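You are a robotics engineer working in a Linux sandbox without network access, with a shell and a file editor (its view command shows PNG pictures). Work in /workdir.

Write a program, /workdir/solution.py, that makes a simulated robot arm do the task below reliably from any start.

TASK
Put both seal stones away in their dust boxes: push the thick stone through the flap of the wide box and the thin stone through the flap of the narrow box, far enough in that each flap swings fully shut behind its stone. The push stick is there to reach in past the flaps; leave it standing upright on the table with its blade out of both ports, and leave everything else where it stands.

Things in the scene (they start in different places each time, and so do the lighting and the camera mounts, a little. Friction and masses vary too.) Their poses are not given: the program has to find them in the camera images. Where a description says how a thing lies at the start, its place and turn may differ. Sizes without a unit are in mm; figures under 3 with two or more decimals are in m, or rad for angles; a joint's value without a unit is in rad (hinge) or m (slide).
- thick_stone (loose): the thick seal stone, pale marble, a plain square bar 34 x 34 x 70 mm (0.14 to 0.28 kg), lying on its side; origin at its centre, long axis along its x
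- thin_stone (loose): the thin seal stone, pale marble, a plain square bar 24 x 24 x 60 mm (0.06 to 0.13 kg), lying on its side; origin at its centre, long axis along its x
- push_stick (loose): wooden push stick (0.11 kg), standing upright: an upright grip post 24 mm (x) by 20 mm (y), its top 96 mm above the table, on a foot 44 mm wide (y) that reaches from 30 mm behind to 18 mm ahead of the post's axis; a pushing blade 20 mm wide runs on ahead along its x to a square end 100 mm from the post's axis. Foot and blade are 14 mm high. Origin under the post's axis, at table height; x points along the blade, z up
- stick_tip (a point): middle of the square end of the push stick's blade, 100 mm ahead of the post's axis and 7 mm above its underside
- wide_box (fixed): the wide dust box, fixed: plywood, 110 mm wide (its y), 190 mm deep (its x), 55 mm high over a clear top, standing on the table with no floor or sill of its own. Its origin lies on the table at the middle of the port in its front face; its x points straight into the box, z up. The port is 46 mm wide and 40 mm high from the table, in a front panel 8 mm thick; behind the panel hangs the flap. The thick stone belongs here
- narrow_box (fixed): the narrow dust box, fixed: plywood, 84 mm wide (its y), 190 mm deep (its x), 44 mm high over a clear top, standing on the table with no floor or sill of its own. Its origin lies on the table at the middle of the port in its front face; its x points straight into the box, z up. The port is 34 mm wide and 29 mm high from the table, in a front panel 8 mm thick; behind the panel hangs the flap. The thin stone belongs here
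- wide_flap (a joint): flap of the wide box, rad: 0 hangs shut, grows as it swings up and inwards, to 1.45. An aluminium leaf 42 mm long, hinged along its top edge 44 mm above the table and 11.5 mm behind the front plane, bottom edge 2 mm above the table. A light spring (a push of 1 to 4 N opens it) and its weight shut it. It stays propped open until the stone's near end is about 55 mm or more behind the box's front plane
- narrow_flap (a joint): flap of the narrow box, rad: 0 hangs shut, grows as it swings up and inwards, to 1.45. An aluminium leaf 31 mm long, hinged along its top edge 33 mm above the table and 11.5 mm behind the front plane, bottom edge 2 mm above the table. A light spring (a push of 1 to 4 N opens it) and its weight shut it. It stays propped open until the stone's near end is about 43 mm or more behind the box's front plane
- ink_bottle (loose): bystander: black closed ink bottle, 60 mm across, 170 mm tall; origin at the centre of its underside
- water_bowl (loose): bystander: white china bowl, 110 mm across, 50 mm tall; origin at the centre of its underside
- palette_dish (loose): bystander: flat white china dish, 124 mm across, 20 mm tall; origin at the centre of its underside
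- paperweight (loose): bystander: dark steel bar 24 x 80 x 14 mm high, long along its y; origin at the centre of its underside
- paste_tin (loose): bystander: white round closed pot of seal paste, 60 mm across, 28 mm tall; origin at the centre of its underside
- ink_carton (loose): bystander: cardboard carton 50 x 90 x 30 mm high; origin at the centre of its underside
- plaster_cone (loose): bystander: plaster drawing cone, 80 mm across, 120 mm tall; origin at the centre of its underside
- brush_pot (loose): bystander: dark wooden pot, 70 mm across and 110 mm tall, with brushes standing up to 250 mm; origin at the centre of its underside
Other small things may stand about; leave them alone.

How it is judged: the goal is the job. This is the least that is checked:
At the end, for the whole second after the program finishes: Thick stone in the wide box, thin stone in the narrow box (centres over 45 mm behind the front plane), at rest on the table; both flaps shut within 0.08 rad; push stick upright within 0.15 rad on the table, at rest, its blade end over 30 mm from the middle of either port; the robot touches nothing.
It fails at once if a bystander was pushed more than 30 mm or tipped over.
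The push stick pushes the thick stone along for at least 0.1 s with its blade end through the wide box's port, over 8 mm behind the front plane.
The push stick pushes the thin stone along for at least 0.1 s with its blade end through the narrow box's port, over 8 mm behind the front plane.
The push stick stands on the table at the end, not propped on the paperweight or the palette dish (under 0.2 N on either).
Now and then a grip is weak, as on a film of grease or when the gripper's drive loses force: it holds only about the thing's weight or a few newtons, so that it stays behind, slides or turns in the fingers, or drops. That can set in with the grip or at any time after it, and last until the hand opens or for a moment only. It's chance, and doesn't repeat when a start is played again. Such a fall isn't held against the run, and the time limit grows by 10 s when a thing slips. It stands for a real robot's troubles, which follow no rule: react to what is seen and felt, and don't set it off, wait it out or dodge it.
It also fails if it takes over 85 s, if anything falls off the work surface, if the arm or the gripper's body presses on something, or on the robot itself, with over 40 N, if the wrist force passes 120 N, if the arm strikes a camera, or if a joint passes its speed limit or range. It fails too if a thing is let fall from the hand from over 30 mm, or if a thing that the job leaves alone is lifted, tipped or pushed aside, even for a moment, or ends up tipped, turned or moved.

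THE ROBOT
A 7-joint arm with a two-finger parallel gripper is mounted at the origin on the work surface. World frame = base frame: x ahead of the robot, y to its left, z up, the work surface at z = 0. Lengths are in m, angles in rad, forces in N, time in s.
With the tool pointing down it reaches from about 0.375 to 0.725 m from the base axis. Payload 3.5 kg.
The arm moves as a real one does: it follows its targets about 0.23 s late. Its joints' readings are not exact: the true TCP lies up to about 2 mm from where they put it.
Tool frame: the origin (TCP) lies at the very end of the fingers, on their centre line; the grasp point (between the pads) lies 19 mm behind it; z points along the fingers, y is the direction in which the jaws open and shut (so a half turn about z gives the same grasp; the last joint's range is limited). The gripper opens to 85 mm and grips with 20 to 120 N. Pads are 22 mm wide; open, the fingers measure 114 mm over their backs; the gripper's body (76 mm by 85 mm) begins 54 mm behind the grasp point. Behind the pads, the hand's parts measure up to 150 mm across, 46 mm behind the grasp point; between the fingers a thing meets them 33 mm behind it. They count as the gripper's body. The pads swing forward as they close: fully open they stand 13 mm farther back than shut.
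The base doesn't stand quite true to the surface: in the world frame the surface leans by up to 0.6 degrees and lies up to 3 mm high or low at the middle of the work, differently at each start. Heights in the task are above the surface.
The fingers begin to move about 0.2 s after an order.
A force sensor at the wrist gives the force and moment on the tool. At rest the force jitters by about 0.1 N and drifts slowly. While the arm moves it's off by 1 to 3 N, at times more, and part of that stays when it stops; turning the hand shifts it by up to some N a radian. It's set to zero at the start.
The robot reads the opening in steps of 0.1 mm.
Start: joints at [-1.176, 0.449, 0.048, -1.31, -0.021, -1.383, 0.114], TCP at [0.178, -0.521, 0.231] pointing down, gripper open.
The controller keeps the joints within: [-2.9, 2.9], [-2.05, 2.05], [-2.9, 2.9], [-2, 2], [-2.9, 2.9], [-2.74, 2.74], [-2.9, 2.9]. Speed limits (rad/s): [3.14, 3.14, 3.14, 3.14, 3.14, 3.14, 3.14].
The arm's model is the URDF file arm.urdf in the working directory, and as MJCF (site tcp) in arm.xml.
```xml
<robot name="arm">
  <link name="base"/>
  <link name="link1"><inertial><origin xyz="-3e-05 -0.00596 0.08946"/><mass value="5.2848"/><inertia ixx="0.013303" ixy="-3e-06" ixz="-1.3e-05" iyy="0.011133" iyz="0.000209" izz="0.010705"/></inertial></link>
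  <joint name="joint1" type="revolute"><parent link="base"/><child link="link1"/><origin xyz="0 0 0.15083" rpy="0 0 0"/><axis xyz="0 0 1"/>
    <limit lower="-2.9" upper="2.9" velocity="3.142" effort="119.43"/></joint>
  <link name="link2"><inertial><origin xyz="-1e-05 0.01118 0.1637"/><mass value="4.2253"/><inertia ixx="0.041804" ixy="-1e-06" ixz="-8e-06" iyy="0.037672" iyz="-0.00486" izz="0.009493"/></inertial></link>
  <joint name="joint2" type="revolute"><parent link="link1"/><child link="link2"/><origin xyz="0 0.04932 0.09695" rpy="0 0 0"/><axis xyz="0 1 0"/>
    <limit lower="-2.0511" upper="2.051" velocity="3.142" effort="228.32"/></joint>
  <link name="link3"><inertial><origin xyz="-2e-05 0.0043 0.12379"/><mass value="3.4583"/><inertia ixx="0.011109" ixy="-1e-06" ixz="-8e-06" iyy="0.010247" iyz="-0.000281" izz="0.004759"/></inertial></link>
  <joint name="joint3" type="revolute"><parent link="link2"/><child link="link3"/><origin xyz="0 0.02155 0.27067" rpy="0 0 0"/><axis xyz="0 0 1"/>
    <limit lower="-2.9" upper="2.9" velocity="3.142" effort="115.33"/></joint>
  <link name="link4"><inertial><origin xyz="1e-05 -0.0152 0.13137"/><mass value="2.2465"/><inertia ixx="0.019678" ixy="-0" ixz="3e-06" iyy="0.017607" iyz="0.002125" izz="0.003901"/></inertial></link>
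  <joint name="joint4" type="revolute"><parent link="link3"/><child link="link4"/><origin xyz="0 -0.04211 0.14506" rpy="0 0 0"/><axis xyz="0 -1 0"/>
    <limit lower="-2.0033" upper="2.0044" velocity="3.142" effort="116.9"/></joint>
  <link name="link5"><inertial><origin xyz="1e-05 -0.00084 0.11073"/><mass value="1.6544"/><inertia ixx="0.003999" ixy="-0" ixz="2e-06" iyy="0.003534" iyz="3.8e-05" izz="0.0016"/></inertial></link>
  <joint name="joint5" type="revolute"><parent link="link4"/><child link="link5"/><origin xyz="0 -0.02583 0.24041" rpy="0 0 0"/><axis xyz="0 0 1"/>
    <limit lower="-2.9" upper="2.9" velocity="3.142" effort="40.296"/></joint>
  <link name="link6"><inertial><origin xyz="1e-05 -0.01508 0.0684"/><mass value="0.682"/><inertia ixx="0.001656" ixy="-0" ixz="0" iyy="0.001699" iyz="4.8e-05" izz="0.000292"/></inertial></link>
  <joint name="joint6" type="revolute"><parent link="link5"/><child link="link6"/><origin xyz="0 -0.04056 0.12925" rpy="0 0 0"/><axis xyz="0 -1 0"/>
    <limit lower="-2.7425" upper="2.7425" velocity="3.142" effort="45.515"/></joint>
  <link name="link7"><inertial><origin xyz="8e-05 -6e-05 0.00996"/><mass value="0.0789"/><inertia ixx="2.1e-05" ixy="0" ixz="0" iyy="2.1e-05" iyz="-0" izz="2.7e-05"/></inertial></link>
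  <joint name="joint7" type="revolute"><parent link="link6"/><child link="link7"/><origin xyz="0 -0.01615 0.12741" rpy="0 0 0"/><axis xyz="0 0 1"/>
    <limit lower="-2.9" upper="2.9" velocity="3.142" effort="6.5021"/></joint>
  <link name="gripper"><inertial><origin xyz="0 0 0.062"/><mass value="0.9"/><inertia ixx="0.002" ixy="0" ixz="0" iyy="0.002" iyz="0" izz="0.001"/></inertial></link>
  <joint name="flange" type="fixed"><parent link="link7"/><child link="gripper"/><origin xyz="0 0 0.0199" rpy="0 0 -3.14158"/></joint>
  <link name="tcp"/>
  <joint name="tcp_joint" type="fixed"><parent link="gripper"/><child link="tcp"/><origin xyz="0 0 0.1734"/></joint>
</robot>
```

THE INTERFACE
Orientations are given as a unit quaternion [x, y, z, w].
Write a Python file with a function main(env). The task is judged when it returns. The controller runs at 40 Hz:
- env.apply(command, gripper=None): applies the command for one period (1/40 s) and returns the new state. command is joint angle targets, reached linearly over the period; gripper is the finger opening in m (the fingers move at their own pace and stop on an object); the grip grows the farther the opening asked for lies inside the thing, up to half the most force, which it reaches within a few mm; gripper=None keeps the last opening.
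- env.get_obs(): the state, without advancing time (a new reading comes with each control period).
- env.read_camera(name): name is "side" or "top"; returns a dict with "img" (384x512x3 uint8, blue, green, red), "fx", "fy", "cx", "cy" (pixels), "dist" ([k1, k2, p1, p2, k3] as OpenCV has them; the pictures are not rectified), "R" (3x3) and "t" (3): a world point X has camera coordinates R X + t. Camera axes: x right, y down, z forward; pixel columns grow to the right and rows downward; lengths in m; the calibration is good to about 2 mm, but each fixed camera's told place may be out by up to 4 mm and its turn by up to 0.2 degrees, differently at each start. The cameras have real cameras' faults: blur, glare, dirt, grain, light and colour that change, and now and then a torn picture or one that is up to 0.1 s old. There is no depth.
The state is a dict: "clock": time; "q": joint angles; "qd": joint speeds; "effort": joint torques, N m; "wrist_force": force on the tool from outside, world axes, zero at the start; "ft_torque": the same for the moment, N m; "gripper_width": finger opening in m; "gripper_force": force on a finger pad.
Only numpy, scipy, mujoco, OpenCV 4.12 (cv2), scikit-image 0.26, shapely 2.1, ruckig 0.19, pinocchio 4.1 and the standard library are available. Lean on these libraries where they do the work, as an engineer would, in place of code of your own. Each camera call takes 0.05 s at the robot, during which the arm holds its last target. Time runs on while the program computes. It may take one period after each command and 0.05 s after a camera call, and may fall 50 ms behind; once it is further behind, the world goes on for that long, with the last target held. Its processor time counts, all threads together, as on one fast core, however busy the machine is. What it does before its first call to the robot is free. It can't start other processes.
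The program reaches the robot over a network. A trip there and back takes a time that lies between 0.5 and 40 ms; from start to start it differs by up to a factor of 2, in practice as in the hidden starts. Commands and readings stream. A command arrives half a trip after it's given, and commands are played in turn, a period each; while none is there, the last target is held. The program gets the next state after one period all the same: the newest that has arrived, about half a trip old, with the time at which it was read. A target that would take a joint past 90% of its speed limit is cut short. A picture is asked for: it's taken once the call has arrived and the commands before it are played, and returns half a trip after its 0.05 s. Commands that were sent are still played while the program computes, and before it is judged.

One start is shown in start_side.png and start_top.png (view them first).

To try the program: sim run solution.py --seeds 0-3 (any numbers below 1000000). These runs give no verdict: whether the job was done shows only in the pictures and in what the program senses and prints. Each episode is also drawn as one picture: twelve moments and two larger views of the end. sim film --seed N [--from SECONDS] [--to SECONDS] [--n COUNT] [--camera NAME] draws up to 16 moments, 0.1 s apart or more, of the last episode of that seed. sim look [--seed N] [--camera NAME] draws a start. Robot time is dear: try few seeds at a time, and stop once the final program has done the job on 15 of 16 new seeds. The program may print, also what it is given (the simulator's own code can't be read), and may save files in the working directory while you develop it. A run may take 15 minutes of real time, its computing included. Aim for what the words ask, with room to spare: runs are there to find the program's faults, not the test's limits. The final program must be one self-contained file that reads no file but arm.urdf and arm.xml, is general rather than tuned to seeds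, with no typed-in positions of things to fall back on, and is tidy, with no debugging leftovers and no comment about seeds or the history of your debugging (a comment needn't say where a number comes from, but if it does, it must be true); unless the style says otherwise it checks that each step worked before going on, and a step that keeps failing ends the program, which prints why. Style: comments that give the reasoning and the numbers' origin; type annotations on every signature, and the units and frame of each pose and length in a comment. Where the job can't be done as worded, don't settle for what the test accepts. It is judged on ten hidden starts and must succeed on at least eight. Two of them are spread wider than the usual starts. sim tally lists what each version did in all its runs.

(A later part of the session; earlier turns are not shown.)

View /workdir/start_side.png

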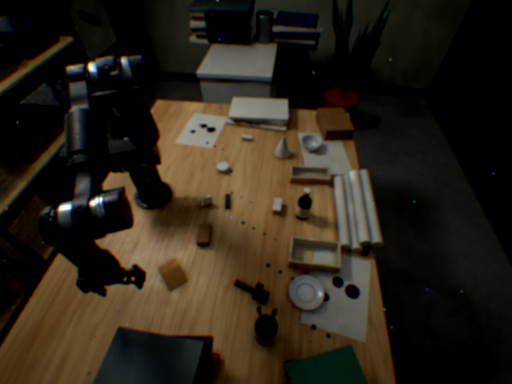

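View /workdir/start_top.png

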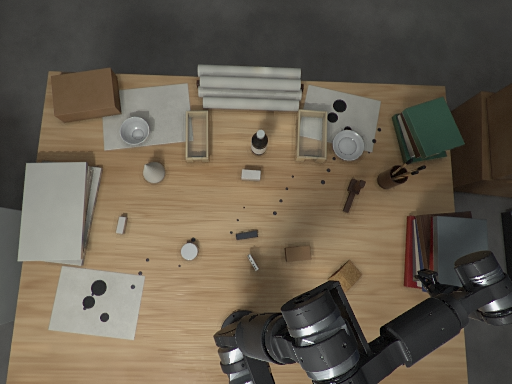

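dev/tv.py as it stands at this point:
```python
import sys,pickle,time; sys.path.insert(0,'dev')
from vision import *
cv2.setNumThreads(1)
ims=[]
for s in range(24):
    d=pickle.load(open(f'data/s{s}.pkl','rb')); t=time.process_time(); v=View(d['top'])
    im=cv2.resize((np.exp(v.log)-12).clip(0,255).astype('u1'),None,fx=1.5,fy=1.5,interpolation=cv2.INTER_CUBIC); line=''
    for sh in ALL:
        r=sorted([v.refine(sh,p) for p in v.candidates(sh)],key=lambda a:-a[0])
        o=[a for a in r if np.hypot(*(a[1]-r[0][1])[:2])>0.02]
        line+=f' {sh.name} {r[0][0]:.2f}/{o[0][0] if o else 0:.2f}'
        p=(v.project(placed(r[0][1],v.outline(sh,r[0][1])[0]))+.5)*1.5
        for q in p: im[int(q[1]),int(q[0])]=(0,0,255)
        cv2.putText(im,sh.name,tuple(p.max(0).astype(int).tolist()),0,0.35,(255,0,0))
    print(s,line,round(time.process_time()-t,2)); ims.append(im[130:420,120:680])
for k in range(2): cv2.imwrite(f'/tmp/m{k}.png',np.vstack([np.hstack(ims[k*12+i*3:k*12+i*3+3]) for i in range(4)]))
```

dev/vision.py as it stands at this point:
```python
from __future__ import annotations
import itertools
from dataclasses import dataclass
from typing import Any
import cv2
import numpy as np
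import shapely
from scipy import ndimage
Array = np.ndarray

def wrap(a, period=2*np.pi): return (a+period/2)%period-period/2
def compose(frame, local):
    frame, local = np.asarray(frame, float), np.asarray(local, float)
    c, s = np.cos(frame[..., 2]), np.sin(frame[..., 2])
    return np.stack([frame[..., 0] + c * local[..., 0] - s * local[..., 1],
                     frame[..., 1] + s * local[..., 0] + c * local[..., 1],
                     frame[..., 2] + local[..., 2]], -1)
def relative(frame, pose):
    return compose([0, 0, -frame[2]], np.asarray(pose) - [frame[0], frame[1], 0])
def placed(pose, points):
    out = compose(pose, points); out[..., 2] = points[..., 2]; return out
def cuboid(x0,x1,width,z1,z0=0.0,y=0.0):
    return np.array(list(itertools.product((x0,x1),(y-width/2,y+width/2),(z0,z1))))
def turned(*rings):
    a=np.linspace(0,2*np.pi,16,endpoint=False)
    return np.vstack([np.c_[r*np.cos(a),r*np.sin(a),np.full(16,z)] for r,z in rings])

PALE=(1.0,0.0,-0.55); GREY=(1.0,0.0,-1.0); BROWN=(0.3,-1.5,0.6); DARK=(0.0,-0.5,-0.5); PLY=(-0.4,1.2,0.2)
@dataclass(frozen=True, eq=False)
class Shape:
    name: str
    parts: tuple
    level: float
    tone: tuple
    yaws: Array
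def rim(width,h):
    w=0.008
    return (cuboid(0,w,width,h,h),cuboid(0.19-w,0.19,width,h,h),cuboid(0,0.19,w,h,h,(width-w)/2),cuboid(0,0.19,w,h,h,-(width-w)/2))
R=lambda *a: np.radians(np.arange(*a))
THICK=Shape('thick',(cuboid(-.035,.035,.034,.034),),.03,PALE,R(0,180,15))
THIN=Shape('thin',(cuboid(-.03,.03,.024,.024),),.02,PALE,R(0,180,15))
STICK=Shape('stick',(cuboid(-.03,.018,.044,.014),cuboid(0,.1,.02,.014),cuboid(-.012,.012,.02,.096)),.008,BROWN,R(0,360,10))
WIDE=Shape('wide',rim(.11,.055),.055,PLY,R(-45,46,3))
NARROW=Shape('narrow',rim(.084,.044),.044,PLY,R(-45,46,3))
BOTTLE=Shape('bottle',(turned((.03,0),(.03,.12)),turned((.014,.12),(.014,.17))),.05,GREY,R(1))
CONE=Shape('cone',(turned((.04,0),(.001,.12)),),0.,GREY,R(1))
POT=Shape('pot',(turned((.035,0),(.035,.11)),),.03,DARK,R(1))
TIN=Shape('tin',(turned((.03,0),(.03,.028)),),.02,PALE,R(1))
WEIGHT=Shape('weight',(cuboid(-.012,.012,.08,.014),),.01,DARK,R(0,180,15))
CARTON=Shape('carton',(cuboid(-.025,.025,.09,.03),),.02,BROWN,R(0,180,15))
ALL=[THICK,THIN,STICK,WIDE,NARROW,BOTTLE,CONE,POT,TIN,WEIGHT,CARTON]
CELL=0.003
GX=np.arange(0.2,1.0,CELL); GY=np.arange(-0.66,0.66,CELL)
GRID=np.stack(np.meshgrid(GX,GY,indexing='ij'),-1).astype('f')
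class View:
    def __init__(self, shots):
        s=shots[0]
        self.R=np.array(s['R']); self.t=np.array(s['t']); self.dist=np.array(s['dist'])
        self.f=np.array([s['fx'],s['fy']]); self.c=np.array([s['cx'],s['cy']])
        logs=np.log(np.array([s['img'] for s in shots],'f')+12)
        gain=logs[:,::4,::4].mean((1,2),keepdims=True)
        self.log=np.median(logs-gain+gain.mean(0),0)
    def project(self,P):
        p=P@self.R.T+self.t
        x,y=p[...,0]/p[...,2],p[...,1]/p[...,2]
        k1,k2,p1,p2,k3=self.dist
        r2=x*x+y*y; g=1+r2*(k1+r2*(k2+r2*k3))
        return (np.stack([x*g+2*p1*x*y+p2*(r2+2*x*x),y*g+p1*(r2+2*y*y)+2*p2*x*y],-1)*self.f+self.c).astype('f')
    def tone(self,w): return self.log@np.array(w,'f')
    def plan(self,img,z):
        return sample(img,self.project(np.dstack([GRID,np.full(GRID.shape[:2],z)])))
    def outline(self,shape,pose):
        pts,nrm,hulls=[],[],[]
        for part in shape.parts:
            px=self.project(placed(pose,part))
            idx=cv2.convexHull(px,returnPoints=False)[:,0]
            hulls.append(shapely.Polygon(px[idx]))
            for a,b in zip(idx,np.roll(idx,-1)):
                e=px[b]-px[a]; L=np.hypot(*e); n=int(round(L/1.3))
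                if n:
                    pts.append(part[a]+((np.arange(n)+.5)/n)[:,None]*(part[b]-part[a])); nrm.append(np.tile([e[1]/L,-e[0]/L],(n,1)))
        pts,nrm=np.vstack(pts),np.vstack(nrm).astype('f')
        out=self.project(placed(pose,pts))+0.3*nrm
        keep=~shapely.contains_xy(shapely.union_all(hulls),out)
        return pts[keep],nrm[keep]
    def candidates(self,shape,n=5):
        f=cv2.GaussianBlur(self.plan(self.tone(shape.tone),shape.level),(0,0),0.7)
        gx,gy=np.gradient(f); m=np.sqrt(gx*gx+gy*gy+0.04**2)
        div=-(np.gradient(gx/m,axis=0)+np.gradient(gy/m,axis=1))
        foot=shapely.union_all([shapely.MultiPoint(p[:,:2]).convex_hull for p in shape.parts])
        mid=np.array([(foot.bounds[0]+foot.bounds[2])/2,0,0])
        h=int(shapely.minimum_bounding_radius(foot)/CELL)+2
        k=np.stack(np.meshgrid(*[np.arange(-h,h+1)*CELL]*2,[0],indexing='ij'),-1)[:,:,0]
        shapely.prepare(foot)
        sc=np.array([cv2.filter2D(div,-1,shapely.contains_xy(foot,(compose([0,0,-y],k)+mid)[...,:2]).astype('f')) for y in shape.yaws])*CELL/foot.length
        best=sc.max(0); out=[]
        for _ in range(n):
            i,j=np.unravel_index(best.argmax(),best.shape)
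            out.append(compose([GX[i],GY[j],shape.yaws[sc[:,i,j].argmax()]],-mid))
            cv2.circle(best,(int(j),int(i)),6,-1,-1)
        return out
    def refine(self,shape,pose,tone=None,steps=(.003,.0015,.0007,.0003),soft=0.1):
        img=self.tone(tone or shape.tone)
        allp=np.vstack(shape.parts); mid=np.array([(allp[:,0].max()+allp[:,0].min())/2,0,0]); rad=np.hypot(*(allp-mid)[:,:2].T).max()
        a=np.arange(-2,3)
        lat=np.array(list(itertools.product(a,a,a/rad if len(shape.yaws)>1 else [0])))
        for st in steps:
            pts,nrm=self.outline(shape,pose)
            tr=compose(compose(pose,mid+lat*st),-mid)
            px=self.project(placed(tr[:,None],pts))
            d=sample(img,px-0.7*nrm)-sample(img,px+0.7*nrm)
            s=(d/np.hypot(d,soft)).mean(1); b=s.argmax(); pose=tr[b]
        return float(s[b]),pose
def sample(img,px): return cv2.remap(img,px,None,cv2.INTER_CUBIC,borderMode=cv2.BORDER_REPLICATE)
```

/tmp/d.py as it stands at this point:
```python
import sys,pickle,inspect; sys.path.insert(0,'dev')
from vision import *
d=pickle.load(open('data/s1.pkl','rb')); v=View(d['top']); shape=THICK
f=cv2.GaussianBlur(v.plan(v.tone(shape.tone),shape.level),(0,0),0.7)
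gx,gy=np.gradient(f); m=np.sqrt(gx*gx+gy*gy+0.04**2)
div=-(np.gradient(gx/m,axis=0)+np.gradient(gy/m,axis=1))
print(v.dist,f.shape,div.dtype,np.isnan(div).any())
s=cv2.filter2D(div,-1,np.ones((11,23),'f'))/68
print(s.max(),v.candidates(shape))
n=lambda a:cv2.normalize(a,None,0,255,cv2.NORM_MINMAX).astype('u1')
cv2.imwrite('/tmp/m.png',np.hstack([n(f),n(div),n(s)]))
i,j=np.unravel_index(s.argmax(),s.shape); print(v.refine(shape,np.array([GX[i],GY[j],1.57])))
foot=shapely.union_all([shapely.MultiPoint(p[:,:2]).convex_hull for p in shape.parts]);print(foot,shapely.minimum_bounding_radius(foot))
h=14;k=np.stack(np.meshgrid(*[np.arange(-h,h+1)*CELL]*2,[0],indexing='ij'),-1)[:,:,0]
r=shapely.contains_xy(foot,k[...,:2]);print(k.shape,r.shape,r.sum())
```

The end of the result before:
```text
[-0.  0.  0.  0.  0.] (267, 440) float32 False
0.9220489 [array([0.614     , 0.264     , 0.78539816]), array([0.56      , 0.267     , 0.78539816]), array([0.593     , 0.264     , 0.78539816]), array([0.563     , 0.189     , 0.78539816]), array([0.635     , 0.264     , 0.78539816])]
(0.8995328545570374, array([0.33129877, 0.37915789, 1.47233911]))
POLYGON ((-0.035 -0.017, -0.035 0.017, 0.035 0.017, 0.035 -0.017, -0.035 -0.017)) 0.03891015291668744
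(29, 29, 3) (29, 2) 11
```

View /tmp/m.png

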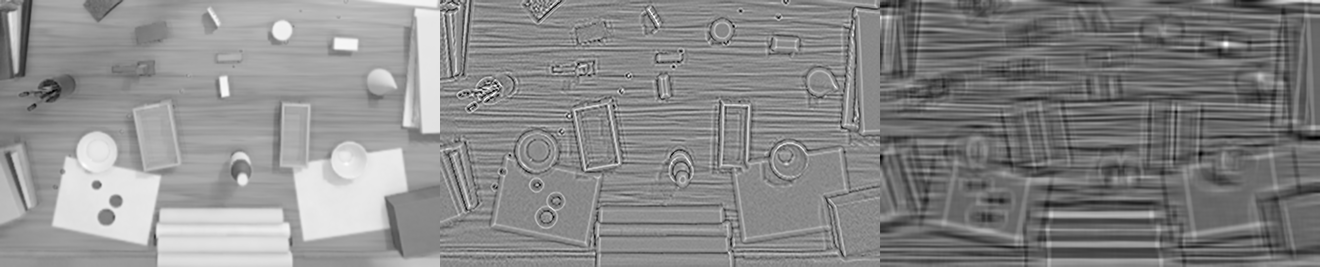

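```bash
cd /workdir; sed -i "s/shapely.contains_xy(foot,(compose(\[0,0,-y\],k)+mid)\[...,:2\])/shapely.contains_xy(foot,*(compose([0,0,-y],k)+mid).transpose(2,0,1)[:2])/" dev/vision.py; OMP_NUM_THREADS=1 python dev/tv.py
cat > dev/calib_looks.py <<'E'
import pickle,cv2,numpy as np
sift=cv2.SIFT_create(contrastThreshold=0.015); cl=cv2.createCLAHE(3,(6,6))
def feat(im): return sift.detectAndCompute(cl.apply(cv2.GaussianBlur(cv2.cvtColor(im,6),(0,0),0.6)),None)
refs=[]
for s in (1,12,15):
    d=pickle.load(open(f'data/s{s}.pkl','rb'))['top']; c=d[0]
    K=np.array([[c['fx'],0,c['cx']],[0,c['fy'],c['cy']],[0,0,1]]); R=np.array(c['R']); C=-R.T@c['t']
    k,de=feat(np.median([a['img'] for a in d],0).astype('u1'))
    r=np.c_[[p.pt for p in k],np.ones(len(k))]@np.linalg.inv(K).T@R; P=C-r*(C[2]/r[:,2:])
    ok=(P[:,0]<0.99)&(abs(P[:,1])<0.8)&~((P[:,0]<0.3)&(P[:,1]<0.15))
    refs.append((P[ok],de[ok]))
for l in open('data/looks.txt'):
    s,_,f=l.split(); im=cv2.imread(f); k,de=feat(im); A=[];B=[]
    for P,d0 in refs:
        for a,b in cv2.BFMatcher().knnMatch(d0,de,2):
            if a.distance<.8*b.distance: A.append(P[a.queryIdx]);B.append(k[a.trainIdx].pt)
    ok,rv,t,inl=cv2.solvePnPRansac(np.array(A),np.array(B),K,None,cv2.Rodrigues(R)[0],np.array(c['t'],float).reshape(3,1),True,1000,2.0)
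    Rn=cv2.Rodrigues(rv)[0]; C=-Rn.T@t[:,0]
    if not ok or np.linalg.norm(C-[.3,0,1.23])>.08: print('bad',s); continue
    pickle.dump({'top':[dict(c,img=im,R=Rn,t=t[:,0])]},open(f'data/s{s}.pkl','wb'))
E
python dev/calib_looks.py | xargs
```

View /tmp/m0.png

```text
0  thick 0.95/0.57 thin 0.98/0.76 stick 0.58/0.57 wide 0.82/0.60 narrow 0.93/0.61 bottle 0.52/0.44 cone 0.26/0.18 pot 0.93/0.49 tin 0.94/0.37 weight 0.98/0.87 carton 0.57/0.38 2.4
1  thick 0.90/0.59 thin 0.98/0.77 stick 0.94/0.54 wide 0.90/0.61 narrow 0.93/0.65 bottle 0.63/0.47 cone 0.90/0.55 pot 0.91/0.44 tin 0.97/0.49 weight 0.97/0.85 carton 0.69/0.62 2.43
2  thick 0.96/0.62 thin 0.96/0.79 stick 0.96/0.62 wide 0.94/0.57 narrow 0.90/0.65 bottle 0.61/0.55 cone 0.40/0.23 pot 0.48/0.44 tin 0.98/0.43 weight 0.99/0.88 carton 0.32/0.31 2.18
3  thick 0.96/0.62 thin 0.97/0.74 stick 0.96/0.29 wide 0.91/0.62 narrow 0.86/0.64 bottle 0.45/0.22 cone 0.26/0.20 pot 0.56/0.39 tin 0.96/0.56 weight 0.98/0.81 carton 0.38/0.30 2.07
4  thick 0.97/0.81 thin 0.97/0.81 stick 0.96/0.57 wide 0.92/0.38 narrow 0.81/0.64 bottle 0.46/0.45 cone 0.88/0.19 pot 0.76/0.44 tin 0.97/0.66 weight 0.98/0.95 carton 0.58/0.47 1.88
5  thick 0.95/0.58 thin 0.92/0.76 stick 0.95/0.36 wide 0.92/0.62 narrow 0.91/0.66 bottle 0.48/0.30 cone 0.79/0.26 pot 0.93/0.51 tin 0.97/0.45 weight 0.99/0.84 carton 0.66/0.60 2.25
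6  thick 0.98/0.65 thin 0.96/0.76 stick 0.94/0.63 wide 0.80/0.58 narrow 0.51/0.44 bottle 0.55/0.46 cone 0.29/0.25 pot 0.27/0.22 tin 0.97/0.51 weight 0.99/0.84 carton 0.63/0.60 2.39
7  thick 0.86/0.78 thin 0.96/0.72 stick 0.40/0.38 wide 0.90/0.39 narrow 0.77/0.71 bottle 0.49/0.26 cone 0.26/0.21 pot 0.93/0.52 tin 0.97/0.61 weight 0.99/0.85 carton 0.46/0.44 2.27
8  thick 0.97/0.47 thin 0.96/0.72 stick 0.99/0.64 wide 0.87/0.51 narrow 0.76/0.60 bottle 0.58/0.49 cone 0.90/0.21 pot 0.28/0.26 tin 0.97/0.57 weight 0.99/0.53 carton 0.75/0.60 2.27
9  thick 0.97/0.64 thin 0.94/0.66 stick 0.95/0.58 wide 0.88/0.53 narrow 0.84/0.61 bottle 0.38/0.34 cone 0.34/0.28 pot 0.91/0.67 tin 0.96/0.42 weight 0.99/0.87 carton 0.59/0.56 2.25
10  thick 0.96/0.63 thin 0.96/0.80 stick 0.97/0.57 wide 0.91/0.39 narrow 0.88/0.64 bottle 0.81/0.48 cone 0.83/0.33 pot 0.87/0.58 tin 0.97/0.48 weight 0.98/0.88 carton 0.63/0.56 2.26
11  thick 0.91/0.56 thin 0.95/0.57 stick 0.88/0.50 wide 0.84/0.54 narrow 0.79/0.57 bottle 0.69/0.60 cone 0.72/0.62 pot 0.69/0.48 tin 0.92/0.48 weight 0.94/0.80 carton 0.54/0.39 2.23
12  thick 0.97/0.57 thin 0.98/0.74 stick 0.47/0.26 wide 0.98/0.57 narrow 0.85/0.68 bottle 0.44/0.15 cone 0.23/0.22 pot 0.66/0.58 tin 0.98/0.61 weight 0.98/0.77 carton 0.71/0.62 2.06
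13  thick 0.82/0.60 thin 0.98/0.68 stick 0.92/0.60 wide 0.89/0.58 narrow 0.91/0.68 bottle 0.66/0.38 cone 0.32/0.18 pot 0.87/0.51 tin 0.96/0.38 weight 0.98/0.83 carton 0.65/0.64 2.41
14  thick 0.84/0.74 thin 0.95/0.67 stick 0.95/0.52 wide 0.84/0.74 narrow 0.97/0.62 bottle 0.60/0.44 cone 0.18/0.14 pot 0.93/0.46 tin 0.97/0.64 weight 0.95/0.80 carton 0.61/0.49 2.59
15  thick 0.97/0.49 thin 0.97/0.46 stick 0.51/0.35 wide 0.94/0.52 narrow 0.73/0.64 bottle 0.49/0.31 cone 0.86/0.25 pot 0.98/0.55 tin 0.97/0.56 weight 0.98/0.85 carton 0.62/0.51 2.1
16  thick 0.98/0.45 thin 0.97/0.79 stick 0.95/0.55 wide 0.88/0.59 narrow 0.92/0.45 bottle 0.58/0.45 cone 0.89/0.49 pot 0.92/0.48 tin 0.93/0.56 weight 0.99/0.38 carton 0.60/0.58 2.28
17  thick 0.89/0.59 thin 0.97/0.71 stick 0.93/0.55 wide 0.91/0.58 narrow 0.86/0.63 bottle 0.45/0.29 cone 0.69/0.37 pot 0.83/0.49 tin 0.97/0.45 weight 0.99/0.85 carton 0.64/0.64 2.35
18  thick 0.98/0.60 thin 0.97/0.80 stick 0.95/0.63 wide 0.95/0.57 narrow 0.88/0.67 bottle 0.71/0.48 cone 0.85/0.55 pot 0.26/0.24 tin 0.97/0.27 weight 0.96/0.84 carton 0.68/0.59 2.23
19  thick 0.93/0.69 thin 0.97/0.67 stick 0.97/0.45 wide 0.83/0.57 narrow 0.89/0.60 bottle 0.44/0.13 cone 0.92/0.54 pot 0.91/0.41 tin 0.97/0.54 weight 0.98/0.35 carton 0.44/0.35 2.12
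20  thick 0.97/0.58 thin 0.98/0.71 stick 0.96/0.73 wide 0.97/0.63 narrow 0.92/0.67 bottle 0.83/0.49 cone 0.91/0.30 pot 0.50/0.46 tin 0.97/0.51 weight 0.98/0.62 carton 0.64/0.58 2.23
21  thick 0.90/0.69 thin 0.98/0.76 stick 0.54/0.31 wide 0.88/0.68 narrow 0.92/0.67 bottle 0.51/0.28 cone 0.30/0.29 pot 0.38/0.23 tin 0.97/0.49 weight 0.91/0.87 carton 0.60/0.38 2.29
22  thick 0.92/0.65 thin 0.96/0.70 stick 0.93/0.56 wide 0.94/0.61 narrow 0.74/0.68 bottle 0.42/0.22 cone 0.34/0.27 pot 0.41/0.40 tin 0.96/0.71 weight 0.83/0.82 carton 0.56/0.48 2.07
23  thick 0.98/0.75 thin 0.97/0.67 stick 0.93/0.57 wide 0.94/0.61 narrow 0.98/0.59 bottle 0.44/0.30 cone 0.91/0.27 pot 0.51/0.44 tin 0.98/0.66 weight 0.85/0.80 carton 0.36/0.33 1.97
bad 101 bad 103 bad 104 bad 105 bad 106 bad 107 bad 108 bad 109 bad 111 bad 113 bad 114 bad 115 bad 116 bad 118 bad 119 bad 120 bad 121 bad 122 bad 123 bad 124 bad 125 bad 126 bad 127 bad 128 bad 130 bad 131 bad 132 bad 133 bad 134 bad 135 bad 136 bad 137 bad 138 bad 139 bad 140 bad 141 bad 142 bad 143 bad 144 bad 145 bad 147 bad 148 bad 149 bad 150 bad 151 bad 152 bad 153 bad 154 bad 156 bad 158 bad 159 bad 160 bad 162 bad 163 bad 164 bad 165 bad 166 bad 167 bad 168 bad 169 bad 170 bad 171 bad 172 bad 173 bad 174 bad 175 bad 177 bad 178 bad 179 bad 180 bad 181 bad 182 bad 183 bad 184 bad 185 bad 186 bad 187 bad 188 bad 189 bad 190 bad 192 bad 194 bad 196 bad 197 bad 198 bad 199 bad 200 bad 202 bad 203 bad 204 bad 205 bad 206 bad 207 bad 208 bad 209 bad 210 bad 211 bad 213 bad 214 bad 215 bad 216 bad 218 bad 219
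```

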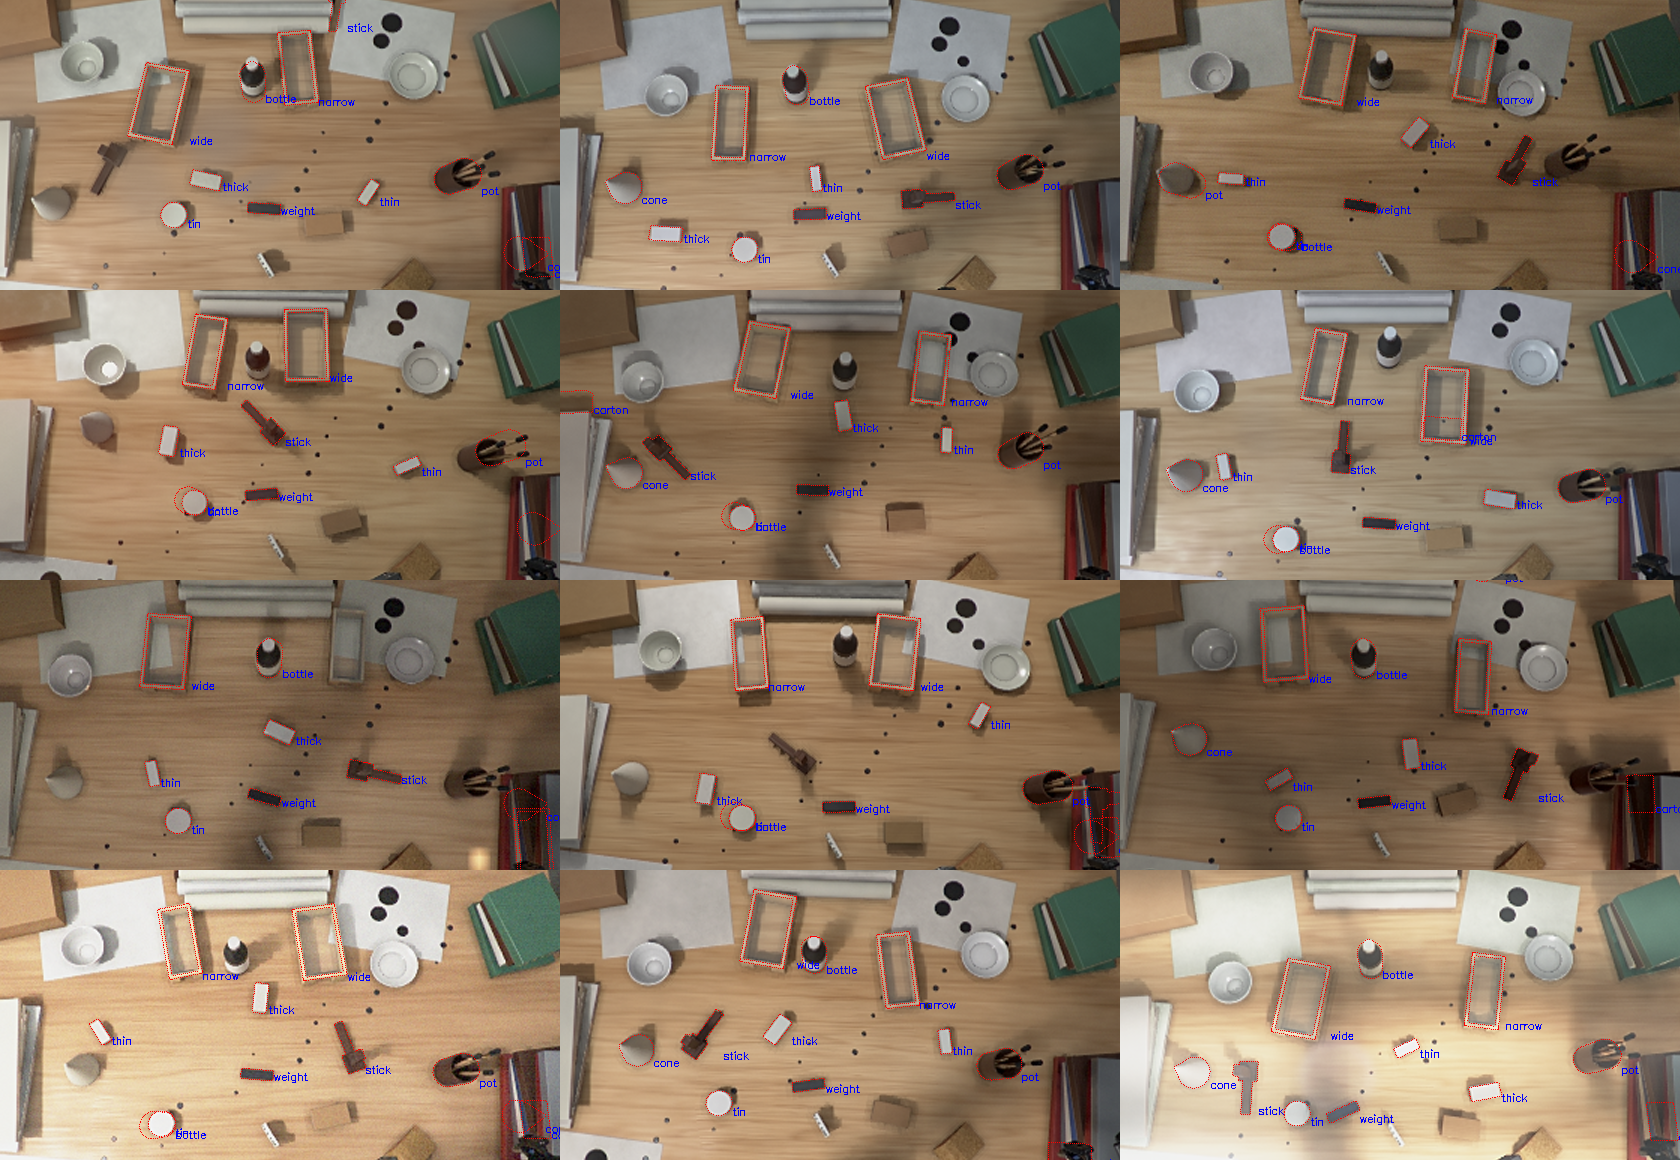

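```bash
cd /workdir; python - <<'E'
s=open('dev/calib_looks.py').read()
a=s.index('    ok,rv,t,inl'); b=s.index('    Rn=')
s=s[:a]+'''    A=np.array(A);B=np.array(B); H,inl=cv2.findHomography(A[:,:2].copy(),B,cv2.RANSAC,2.0); inl=inl[:,0]>0; A[:,2]=0
    ok,rv,t=cv2.solvePnP(A[inl],B[inl],K,None,cv2.Rodrigues(R)[0],np.array(c['t'],float).reshape(3,1),True)
'''+s[b:]
open('dev/calib_looks.py','w').write(s)
E
python dev/calib_looks.py | xargs
cat > /tmp/d.py <<'E'
import sys,pickle,inspect; sys.path.insert(0,'dev')
from vision import *
np.set_printoptions(precision=3,suppress=True)
d=pickle.load(open('data/s7.pkl','rb')); v=View(d['top']); rows=[]
n=lambda a:cv2.normalize(a,None,0,255,cv2.NORM_MINMAX).astype('u1')
for shape in CONE,STICK,POT:
    f=cv2.GaussianBlur(v.plan(v.tone(shape.tone),shape.level),(0,0),0.7)
    gx,gy=np.gradient(f); m=np.sqrt(gx*gx+gy*gy+0.04**2)
    div=-(np.gradient(gx/m,axis=0)+np.gradient(gy/m,axis=1))
    s=cv2.filter2D(div,-1,cv2.getStructuringElement(2,(27,27)).astype('f'))/84
    print(s.max(),np.array(v.candidates(shape)))
    rows.append(np.hstack([n(f),n(div),n(s)]))
cv2.imwrite('/tmp/m.png',np.vstack(rows))
E
python /tmp/d.py
```

```text
bad 138 bad 214 bad 218
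1.0646081 [[ 0.284 -0.66   0.   ]
 [ 0.263 -0.66   0.   ]
 [ 0.305 -0.66   0.   ]
 [ 0.272 -0.642  0.   ]
 [ 0.293 -0.642  0.   ]]
0.67572296 [[ 0.376 -0.66   3.142]
 [ 0.397 -0.66   3.142]
 [ 0.998  0.05   1.745]
 [ 0.998  0.097  4.538]
 [ 0.998  0.064  4.538]]
0.6484741 [[ 0.407 -0.558  0.   ]
 [ 0.752 -0.045  0.   ]
 [ 0.392 -0.51   0.   ]
 [ 0.719 -0.045  0.   ]
 [ 0.44   0.054  0.   ]]
```

```bash
cd /workdir; python - <<'E'
s=open('dev/vision.py').read()
s=s.replace(".astype('f')) for y in shape.yaws])",".astype('f'),borderType=cv2.BORDER_CONSTANT) for y in shape.yaws])")
s=s.replace("best=sc.max(0); out=[]","best=sc.max(0); out=[]\n        rr=np.hypot(GRID[...,0],GRID[...,1]); best[(rr<0.3)|(rr>(0.8 if shape in (THICK,THIN,STICK) else 0.92))]=-1")
s=s.replace("        foot=shapely.union_all","        if shape.tone!=PLY: div=cv2.GaussianBlur(div,(0,0),1.0)\n        foot=shapely.union_all")
s=s.replace("(turned((.03,0),(.03,.12)),turned((.014,.12),(.014,.17))),.05,GREY","(turned((.03,0),(.03,.12)),),.06,(0.7,0.,-1.)")
s=s.replace(".02,BROWN,R(0,180,15))",".02,(-1.,0.,0.4),R(0,180,15))").replace("(.035,.11)),),.03,DARK","(.035,.11)),),.03,DARK")
s=s.replace("ALL=[THICK,THIN,STICK,WIDE,NARROW,BOTTLE,CONE,POT,TIN,WEIGHT,CARTON]","ALL=[WIDE,NARROW,TIN,THICK,THIN,STICK,WEIGHT,CONE,POT,BOTTLE,CARTON]")
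open('dev/vision.py','w').write(s)
E
cat > dev/tv.py <<'E'
import sys,pickle,time,glob; sys.path.insert(0,'dev')
from vision import *
from multiprocessing import Pool
cv2.setNumThreads(1)
def one(s):
    d=pickle.load(open(f'data/s{s}.pkl','rb')); v=View(d['top']); res={}
    for sh in ALL:
        r=sorted([v.refine(sh,p,steps=(.003,.002,.001)) for p in v.candidates(sh,8) if all(np.hypot(*(p-q[1])[:2])>0.04 for q in res.values())],key=lambda a:-a[0])
        o=[a for a in r if np.hypot(*(a[1]-r[0][1])[:2])>0.03]
        res[sh.name]=(*r[0],o[0][0] if o else 0)
    return res
S=sorted(int(f[6:-4]) for f in glob.glob('data/s*.pkl'))
res=dict(zip(S,Pool(4).map(one,S))); pickle.dump(res,open('/tmp/res.pkl','wb'))
np.set_printoptions(precision=3,suppress=True,linewidth=200)
for sh in ALL:
    a=np.array([[s,r[sh.name][0],r[sh.name][2],*r[sh.name][1]] for s,r in res.items()])
    print(sh.name,'median',np.median(a[:,1:3],0),'min',a[:,3:].min(0),'max',a[:,3:].max(0),'r',np.percentile(np.hypot(a[:,3],a[:,4]),[0,100]))
    print(a[np.argsort(a[:,1]-a[:,2])[:3]])
E
OMP_NUM_THREADS=1 python dev/tv.py
```

```text
wide median [0.889 0.582] min [ 0.485 -0.283 -0.209] max [0.656 0.277 0.2  ] r [0.515 0.7  ]
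[[216.      0.663   0.627   0.643   0.277   0.034]
 [156.      0.638   0.582   0.653  -0.239  -0.184]
 [ 14.      0.832   0.742   0.633  -0.23    0.139]]
narrow median [0.869 0.544] min [ 0.503 -0.282 -0.2  ] max [0.661 0.294 0.2  ] r [0.525 0.7  ]
[[158.      0.637   0.527   0.629   0.21    0.2  ]
 [202.      0.712   0.6     0.648  -0.156   0.124]
 [108.      0.7     0.556   0.605  -0.245   0.157]]
tin median [0.966 0.573] min [ 0.197 -0.407  0.   ] max [0.636 0.501 0.   ] r [0.307 0.755]
[[175.      0.549   0.491   0.294   0.501   0.   ]
 [149.      0.68    0.611   0.636  -0.407   0.   ]
 [148.      0.963   0.771   0.342   0.24    0.   ]]
thick median [0.949 0.61 ] min [ 0.31  -0.436 -0.129] max [0.619 0.452 3.034] r [0.422 0.697]
[[122.      0.719   0.719   0.531   0.353   0.549]
 [192.      0.698   0.64    0.472  -0.431   0.601]
 [134.      0.648   0.585   0.538  -0.419   0.94 ]]
thin median [0.961 0.737] min [ 0.293 -0.431 -0.093] max [0.612 0.451 3.035] r [0.422 0.693]
[[153.      0.816   0.77    0.452   0.35    2.125]
 [103.      0.833   0.774   0.398   0.44    2.849]
 [162.      0.908   0.815   0.527   0.371   1.123]]
stick median [0.94  0.586] min [ 0.215 -0.608 -0.102] max [0.601 0.486 6.196] r [0.42  0.696]
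[[ 12.      0.564   0.544   0.338  -0.608  -0.102]
 [166.      0.704   0.668   0.572   0.157   4.916]
 [115.      0.56    0.522   0.239  -0.594   6.196]]
weight median [0.977 0.843] min [ 0.254 -0.62  -0.12 ] max [0.839 0.138 3.047] r [0.301 0.85 ]
[[  7.      0.858   0.856   0.827   0.132   0.024]
 [105.      0.755   0.748   0.831   0.037   0.024]
 [ 21.      0.797   0.79    0.839   0.138   0.   ]]
cone median [0.843 0.502] min [0.273 0.026 0.   ] max [0.774 0.524 0.   ] r [0.477 0.789]
[[162.      0.561   0.557   0.404   0.482   0.   ]
 [151.      0.518   0.505   0.386   0.474   0.   ]
 [156.      0.504   0.491   0.383   0.503   0.   ]]
pot median [0.872 0.488] min [ 0.257 -0.598  0.   ] max [ 0.804 -0.11   0.   ] r [0.315 0.821]
[[217.      0.488   0.487   0.347  -0.122   0.   ]
 [117.      0.639   0.624   0.42   -0.498   0.   ]
 [139.      0.466   0.448   0.507  -0.499   0.   ]]
bottle median [0.683 0.288] min [ 0.398 -0.634  0.   ] max [0.842 0.141 0.   ] r [0.507 0.907]
[[151.      0.4     0.391   0.772  -0.007   0.   ]
 [114.      0.293   0.263   0.833  -0.343   0.   ]
 [166.      0.275   0.243   0.398  -0.634   0.   ]]
carton median [0.587 0.523] min [ 0.211 -0.622 -0.175] max [0.918 0.573 3.074] r [0.338 0.929]
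[[157.      0.439   0.438   0.215  -0.355   0.785]
 [159.      0.544   0.542   0.911  -0.14   -0.039]
 [111.      0.596   0.593   0.496  -0.552   0.223]]
```

```bash
cd /workdir; cat > dev/st.py <<'E'
import sys,pickle; sys.path.insert(0,'dev')
from vision import *
np.set_printoptions(precision=3,suppress=True,linewidth=200)
res=pickle.load(open('/tmp/res.pkl','rb'))
exp=dict(tin=(.3,.5,.1,.35),cone=(.35,.65,.3,.55),pot=(.35,.65,-.62,-.4),bottle=(.58,.8,-.12,.12),stick=(.28,.65,-.47,.5))
bad={}
for k,(a,b,c,d) in exp.items():
    bad[k]=[s for s,r in res.items() if not(a<r[k][1][0]<b and c<r[k][1][1]<d)]; print(k,bad[k])
for k in ['thick','thin','stick','wide','narrow']: print(k,sorted((round(r[k][0],2),s) for s,r in res.items())[:8])
# lanes
for k in ['tin','weight','bottle','cone','pot']:
    a=np.array([[s,*relative(r[b][1],r[k][1])[:2]] for s,r in res.items() for b in('wide','narrow') if s not in bad.get(k,[])])
    dd=np.hypot(a[:,1]-a[:,1].clip(-.23,-.03),a[:,2]); print('lane',k,np.c_[a,dd][np.argsort(dd)[:5]])
for o in ['thick','thin','stick']:
  for k in ['bottle','cone','pot','tin','wide','narrow']:
    a=np.array([[s,*relative(r[o][1],r[k][1])[:2]] for s,r in res.items() if s not in bad.get(k,[])+bad.get(o,[])])
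    dd=np.hypot(a[:,1],a[:,2]-a[:,2].clip(-.055,.055)); print(o,k,np.c_[a,dd][np.argsort(dd)[:3]].round(3).tolist())
ims=[]
for s in [12,115,166,122,192,134,175,149,156,217,139,114]:
    v=View(pickle.load(open(f'data/s{s}.pkl','rb'))['top'])
    im=cv2.resize((np.exp(v.log)-12).clip(0,255).astype('u1'),None,fx=1.5,fy=1.5,interpolation=cv2.INTER_CUBIC)
    for sh in ALL:
        P=res[s][sh.name][1];p=(v.project(placed(P,v.outline(sh,P)[0]))+.5)*1.5
        for q in p: im[int(q[1]),int(q[0])]=(0,0,255)
        cv2.putText(im,sh.name,tuple(p.max(0).astype(int).tolist()),0,0.35,(255,0,0))
    ims.append(im[130:420,120:680])
cv2.imwrite('/tmp/m0.png',np.vstack([np.hstack(ims[i*3:i*3+3]) for i in range(4)]))
E
python dev/st.py
```

View /tmp/m0.png

```text
tin [1, 5, 9, 10, 11, 13, 15, 16, 18, 21, 100, 101, 102, 105, 107, 109, 110, 111, 116, 118, 120, 121, 129, 130, 132, 135, 136, 137, 143, 149, 157, 158, 159, 160, 161, 163, 164, 166, 167, 170, 171, 172, 173, 175, 176, 177, 183, 187, 194, 197, 199, 203, 205, 206, 207, 209, 210, 213, 216, 219]
cone [107, 145, 149, 157, 175, 194]
pot [11, 18, 113, 114, 149, 205, 206, 207, 217]
bottle [102, 104, 108, 114, 124, 125, 134, 148, 157, 160, 163, 166, 169, 173, 175, 205]
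stick [12, 115, 160]
thick [(0.65, 134), (0.7, 192), (0.72, 122), (0.74, 144), (0.75, 125), (0.76, 146), (0.77, 193), (0.79, 106)]
thin [(0.81, 156), (0.82, 153), (0.83, 103), (0.83, 108), (0.87, 100), (0.87, 155), (0.88, 177), (0.88, 187)]
stick [(0.56, 12), (0.56, 115), (0.61, 160), (0.7, 166), (0.74, 174), (0.75, 150), (0.79, 137), (0.82, 116)]
wide [(0.64, 156), (0.65, 193), (0.66, 216), (0.68, 194), (0.69, 191), (0.7, 101), (0.72, 127), (0.72, 152)]
narrow [(0.57, 15), (0.63, 120), (0.64, 158), (0.65, 155), (0.67, 117), (0.67, 184), (0.68, 197), (0.69, 127)]
lane tin [[185.     -0.236  -0.003   0.007]
 [148.     -0.235  -0.006   0.008]
 [182.     -0.243   0.005   0.013]
 [112.     -0.241  -0.014   0.018]
 [103.     -0.225   0.026   0.026]]
lane weight [[172.     -0.224   0.009   0.009]
 [134.     -0.206   0.015   0.015]
 [180.     -0.235  -0.014   0.015]
 [ 14.     -0.248  -0.012   0.022]
 [182.     -0.247   0.015   0.023]]
lane bottle [[176.     -0.014   0.101   0.102]
 [101.      0.005  -0.112   0.117]
 [189.      0.022   0.11    0.122]
 [145.      0.034   0.105   0.122]
 [187.      0.018   0.115   0.124]]
lane cone [[127.     -0.016   0.13    0.13 ]
 [115.     -0.162   0.14    0.14 ]
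 [172.     -0.141   0.161   0.161]
 [ 12.     -0.14    0.169   0.169]
 [132.     -0.005   0.17    0.171]]
lane pot [[103.     -0.188  -0.115   0.115]
 [165.     -0.164  -0.118   0.118]
 [155.     -0.223  -0.177   0.177]
 [135.     -0.044  -0.197   0.197]
 [126.     -0.227  -0.199   0.199]]
thick bottle [[179.0, 0.03, -0.078, 0.038], [145.0, 0.001, -0.116, 0.061], [184.0, 0.04, -0.125, 0.081]]
thick cone [[106.0, -0.026, -0.09, 0.044], [168.0, 0.034, -0.113, 0.067], [122.0, 0.035, 0.119, 0.073]]
thick pot [[200.0, 0.014, 0.08, 0.029], [163.0, -0.026, -0.08, 0.036], [208.0, 0.031, 0.088, 0.045]]
thick tin [[128.0, -0.015, 0.079, 0.028], [182.0, -0.021, 0.087, 0.038], [117.0, 0.031, 0.089, 0.046]]
thick wide [[121.0, -0.012, -0.071, 0.02], [205.0, 0.011, -0.099, 0.045], [177.0, 0.043, -0.072, 0.046]]
thick narrow [[155.0, 0.017, -0.065, 0.019], [141.0, 0.009, -0.082, 0.028], [114.0, 0.005, -0.092, 0.037]]
thin bottle [[174.0, 0.006, -0.103, 0.048], [22.0, -0.013, -0.103, 0.05], [19.0, 0.026, -0.111, 0.062]]
thin cone [[184.0, 0.027, -0.083, 0.039], [5.0, 0.0, 0.097, 0.042], [177.0, -0.033, 0.091, 0.049]]
thin pot [[160.0, -0.002, -0.115, 0.06], [127.0, -0.06, 0.107, 0.079], [172.0, -0.079, 0.061, 0.08]]
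thin tin [[114.0, -0.003, 0.072, 0.017], [8.0, 0.028, 0.093, 0.047], [217.0, -0.006, 0.102, 0.048]]
thin wide [[140.0, 0.023, -0.056, 0.023], [165.0, 0.027, -0.067, 0.03], [163.0, 0.052, -0.03, 0.052]]
thin narrow [[125.0, -0.001, -0.072, 0.017], [196.0, -0.006, -0.083, 0.028], [194.0, -0.026, -0.075, 0.033]]
stick bottle [[139.0, -0.026, 0.11, 0.061], [109.0, 0.044, 0.124, 0.081], [164.0, 0.083, 0.07, 0.085]]
stick cone [[152.0, -0.022, 0.095, 0.046], [4.0, -0.021, -0.102, 0.051], [21.0, 0.033, -0.106, 0.061]]
stick pot [[177.0, -0.031, -0.098, 0.053], [162.0, 0.058, 0.083, 0.065], [15.0, -0.065, 0.103, 0.081]]
stick tin [[22.0, 0.022, -0.118, 0.067], [156.0, -0.008, 0.13, 0.076], [192.0, -0.095, 0.036, 0.095]]
stick wide [[131.0, -0.034, -0.055, 0.034], [143.0, -0.022, 0.09, 0.041], [134.0, -0.013, -0.103, 0.05]]
stick narrow [[184.0, -0.023, -0.061, 0.024], [166.0, 0.025, 0.069, 0.028], [167.0, -0.036, -0.099, 0.057]]
```

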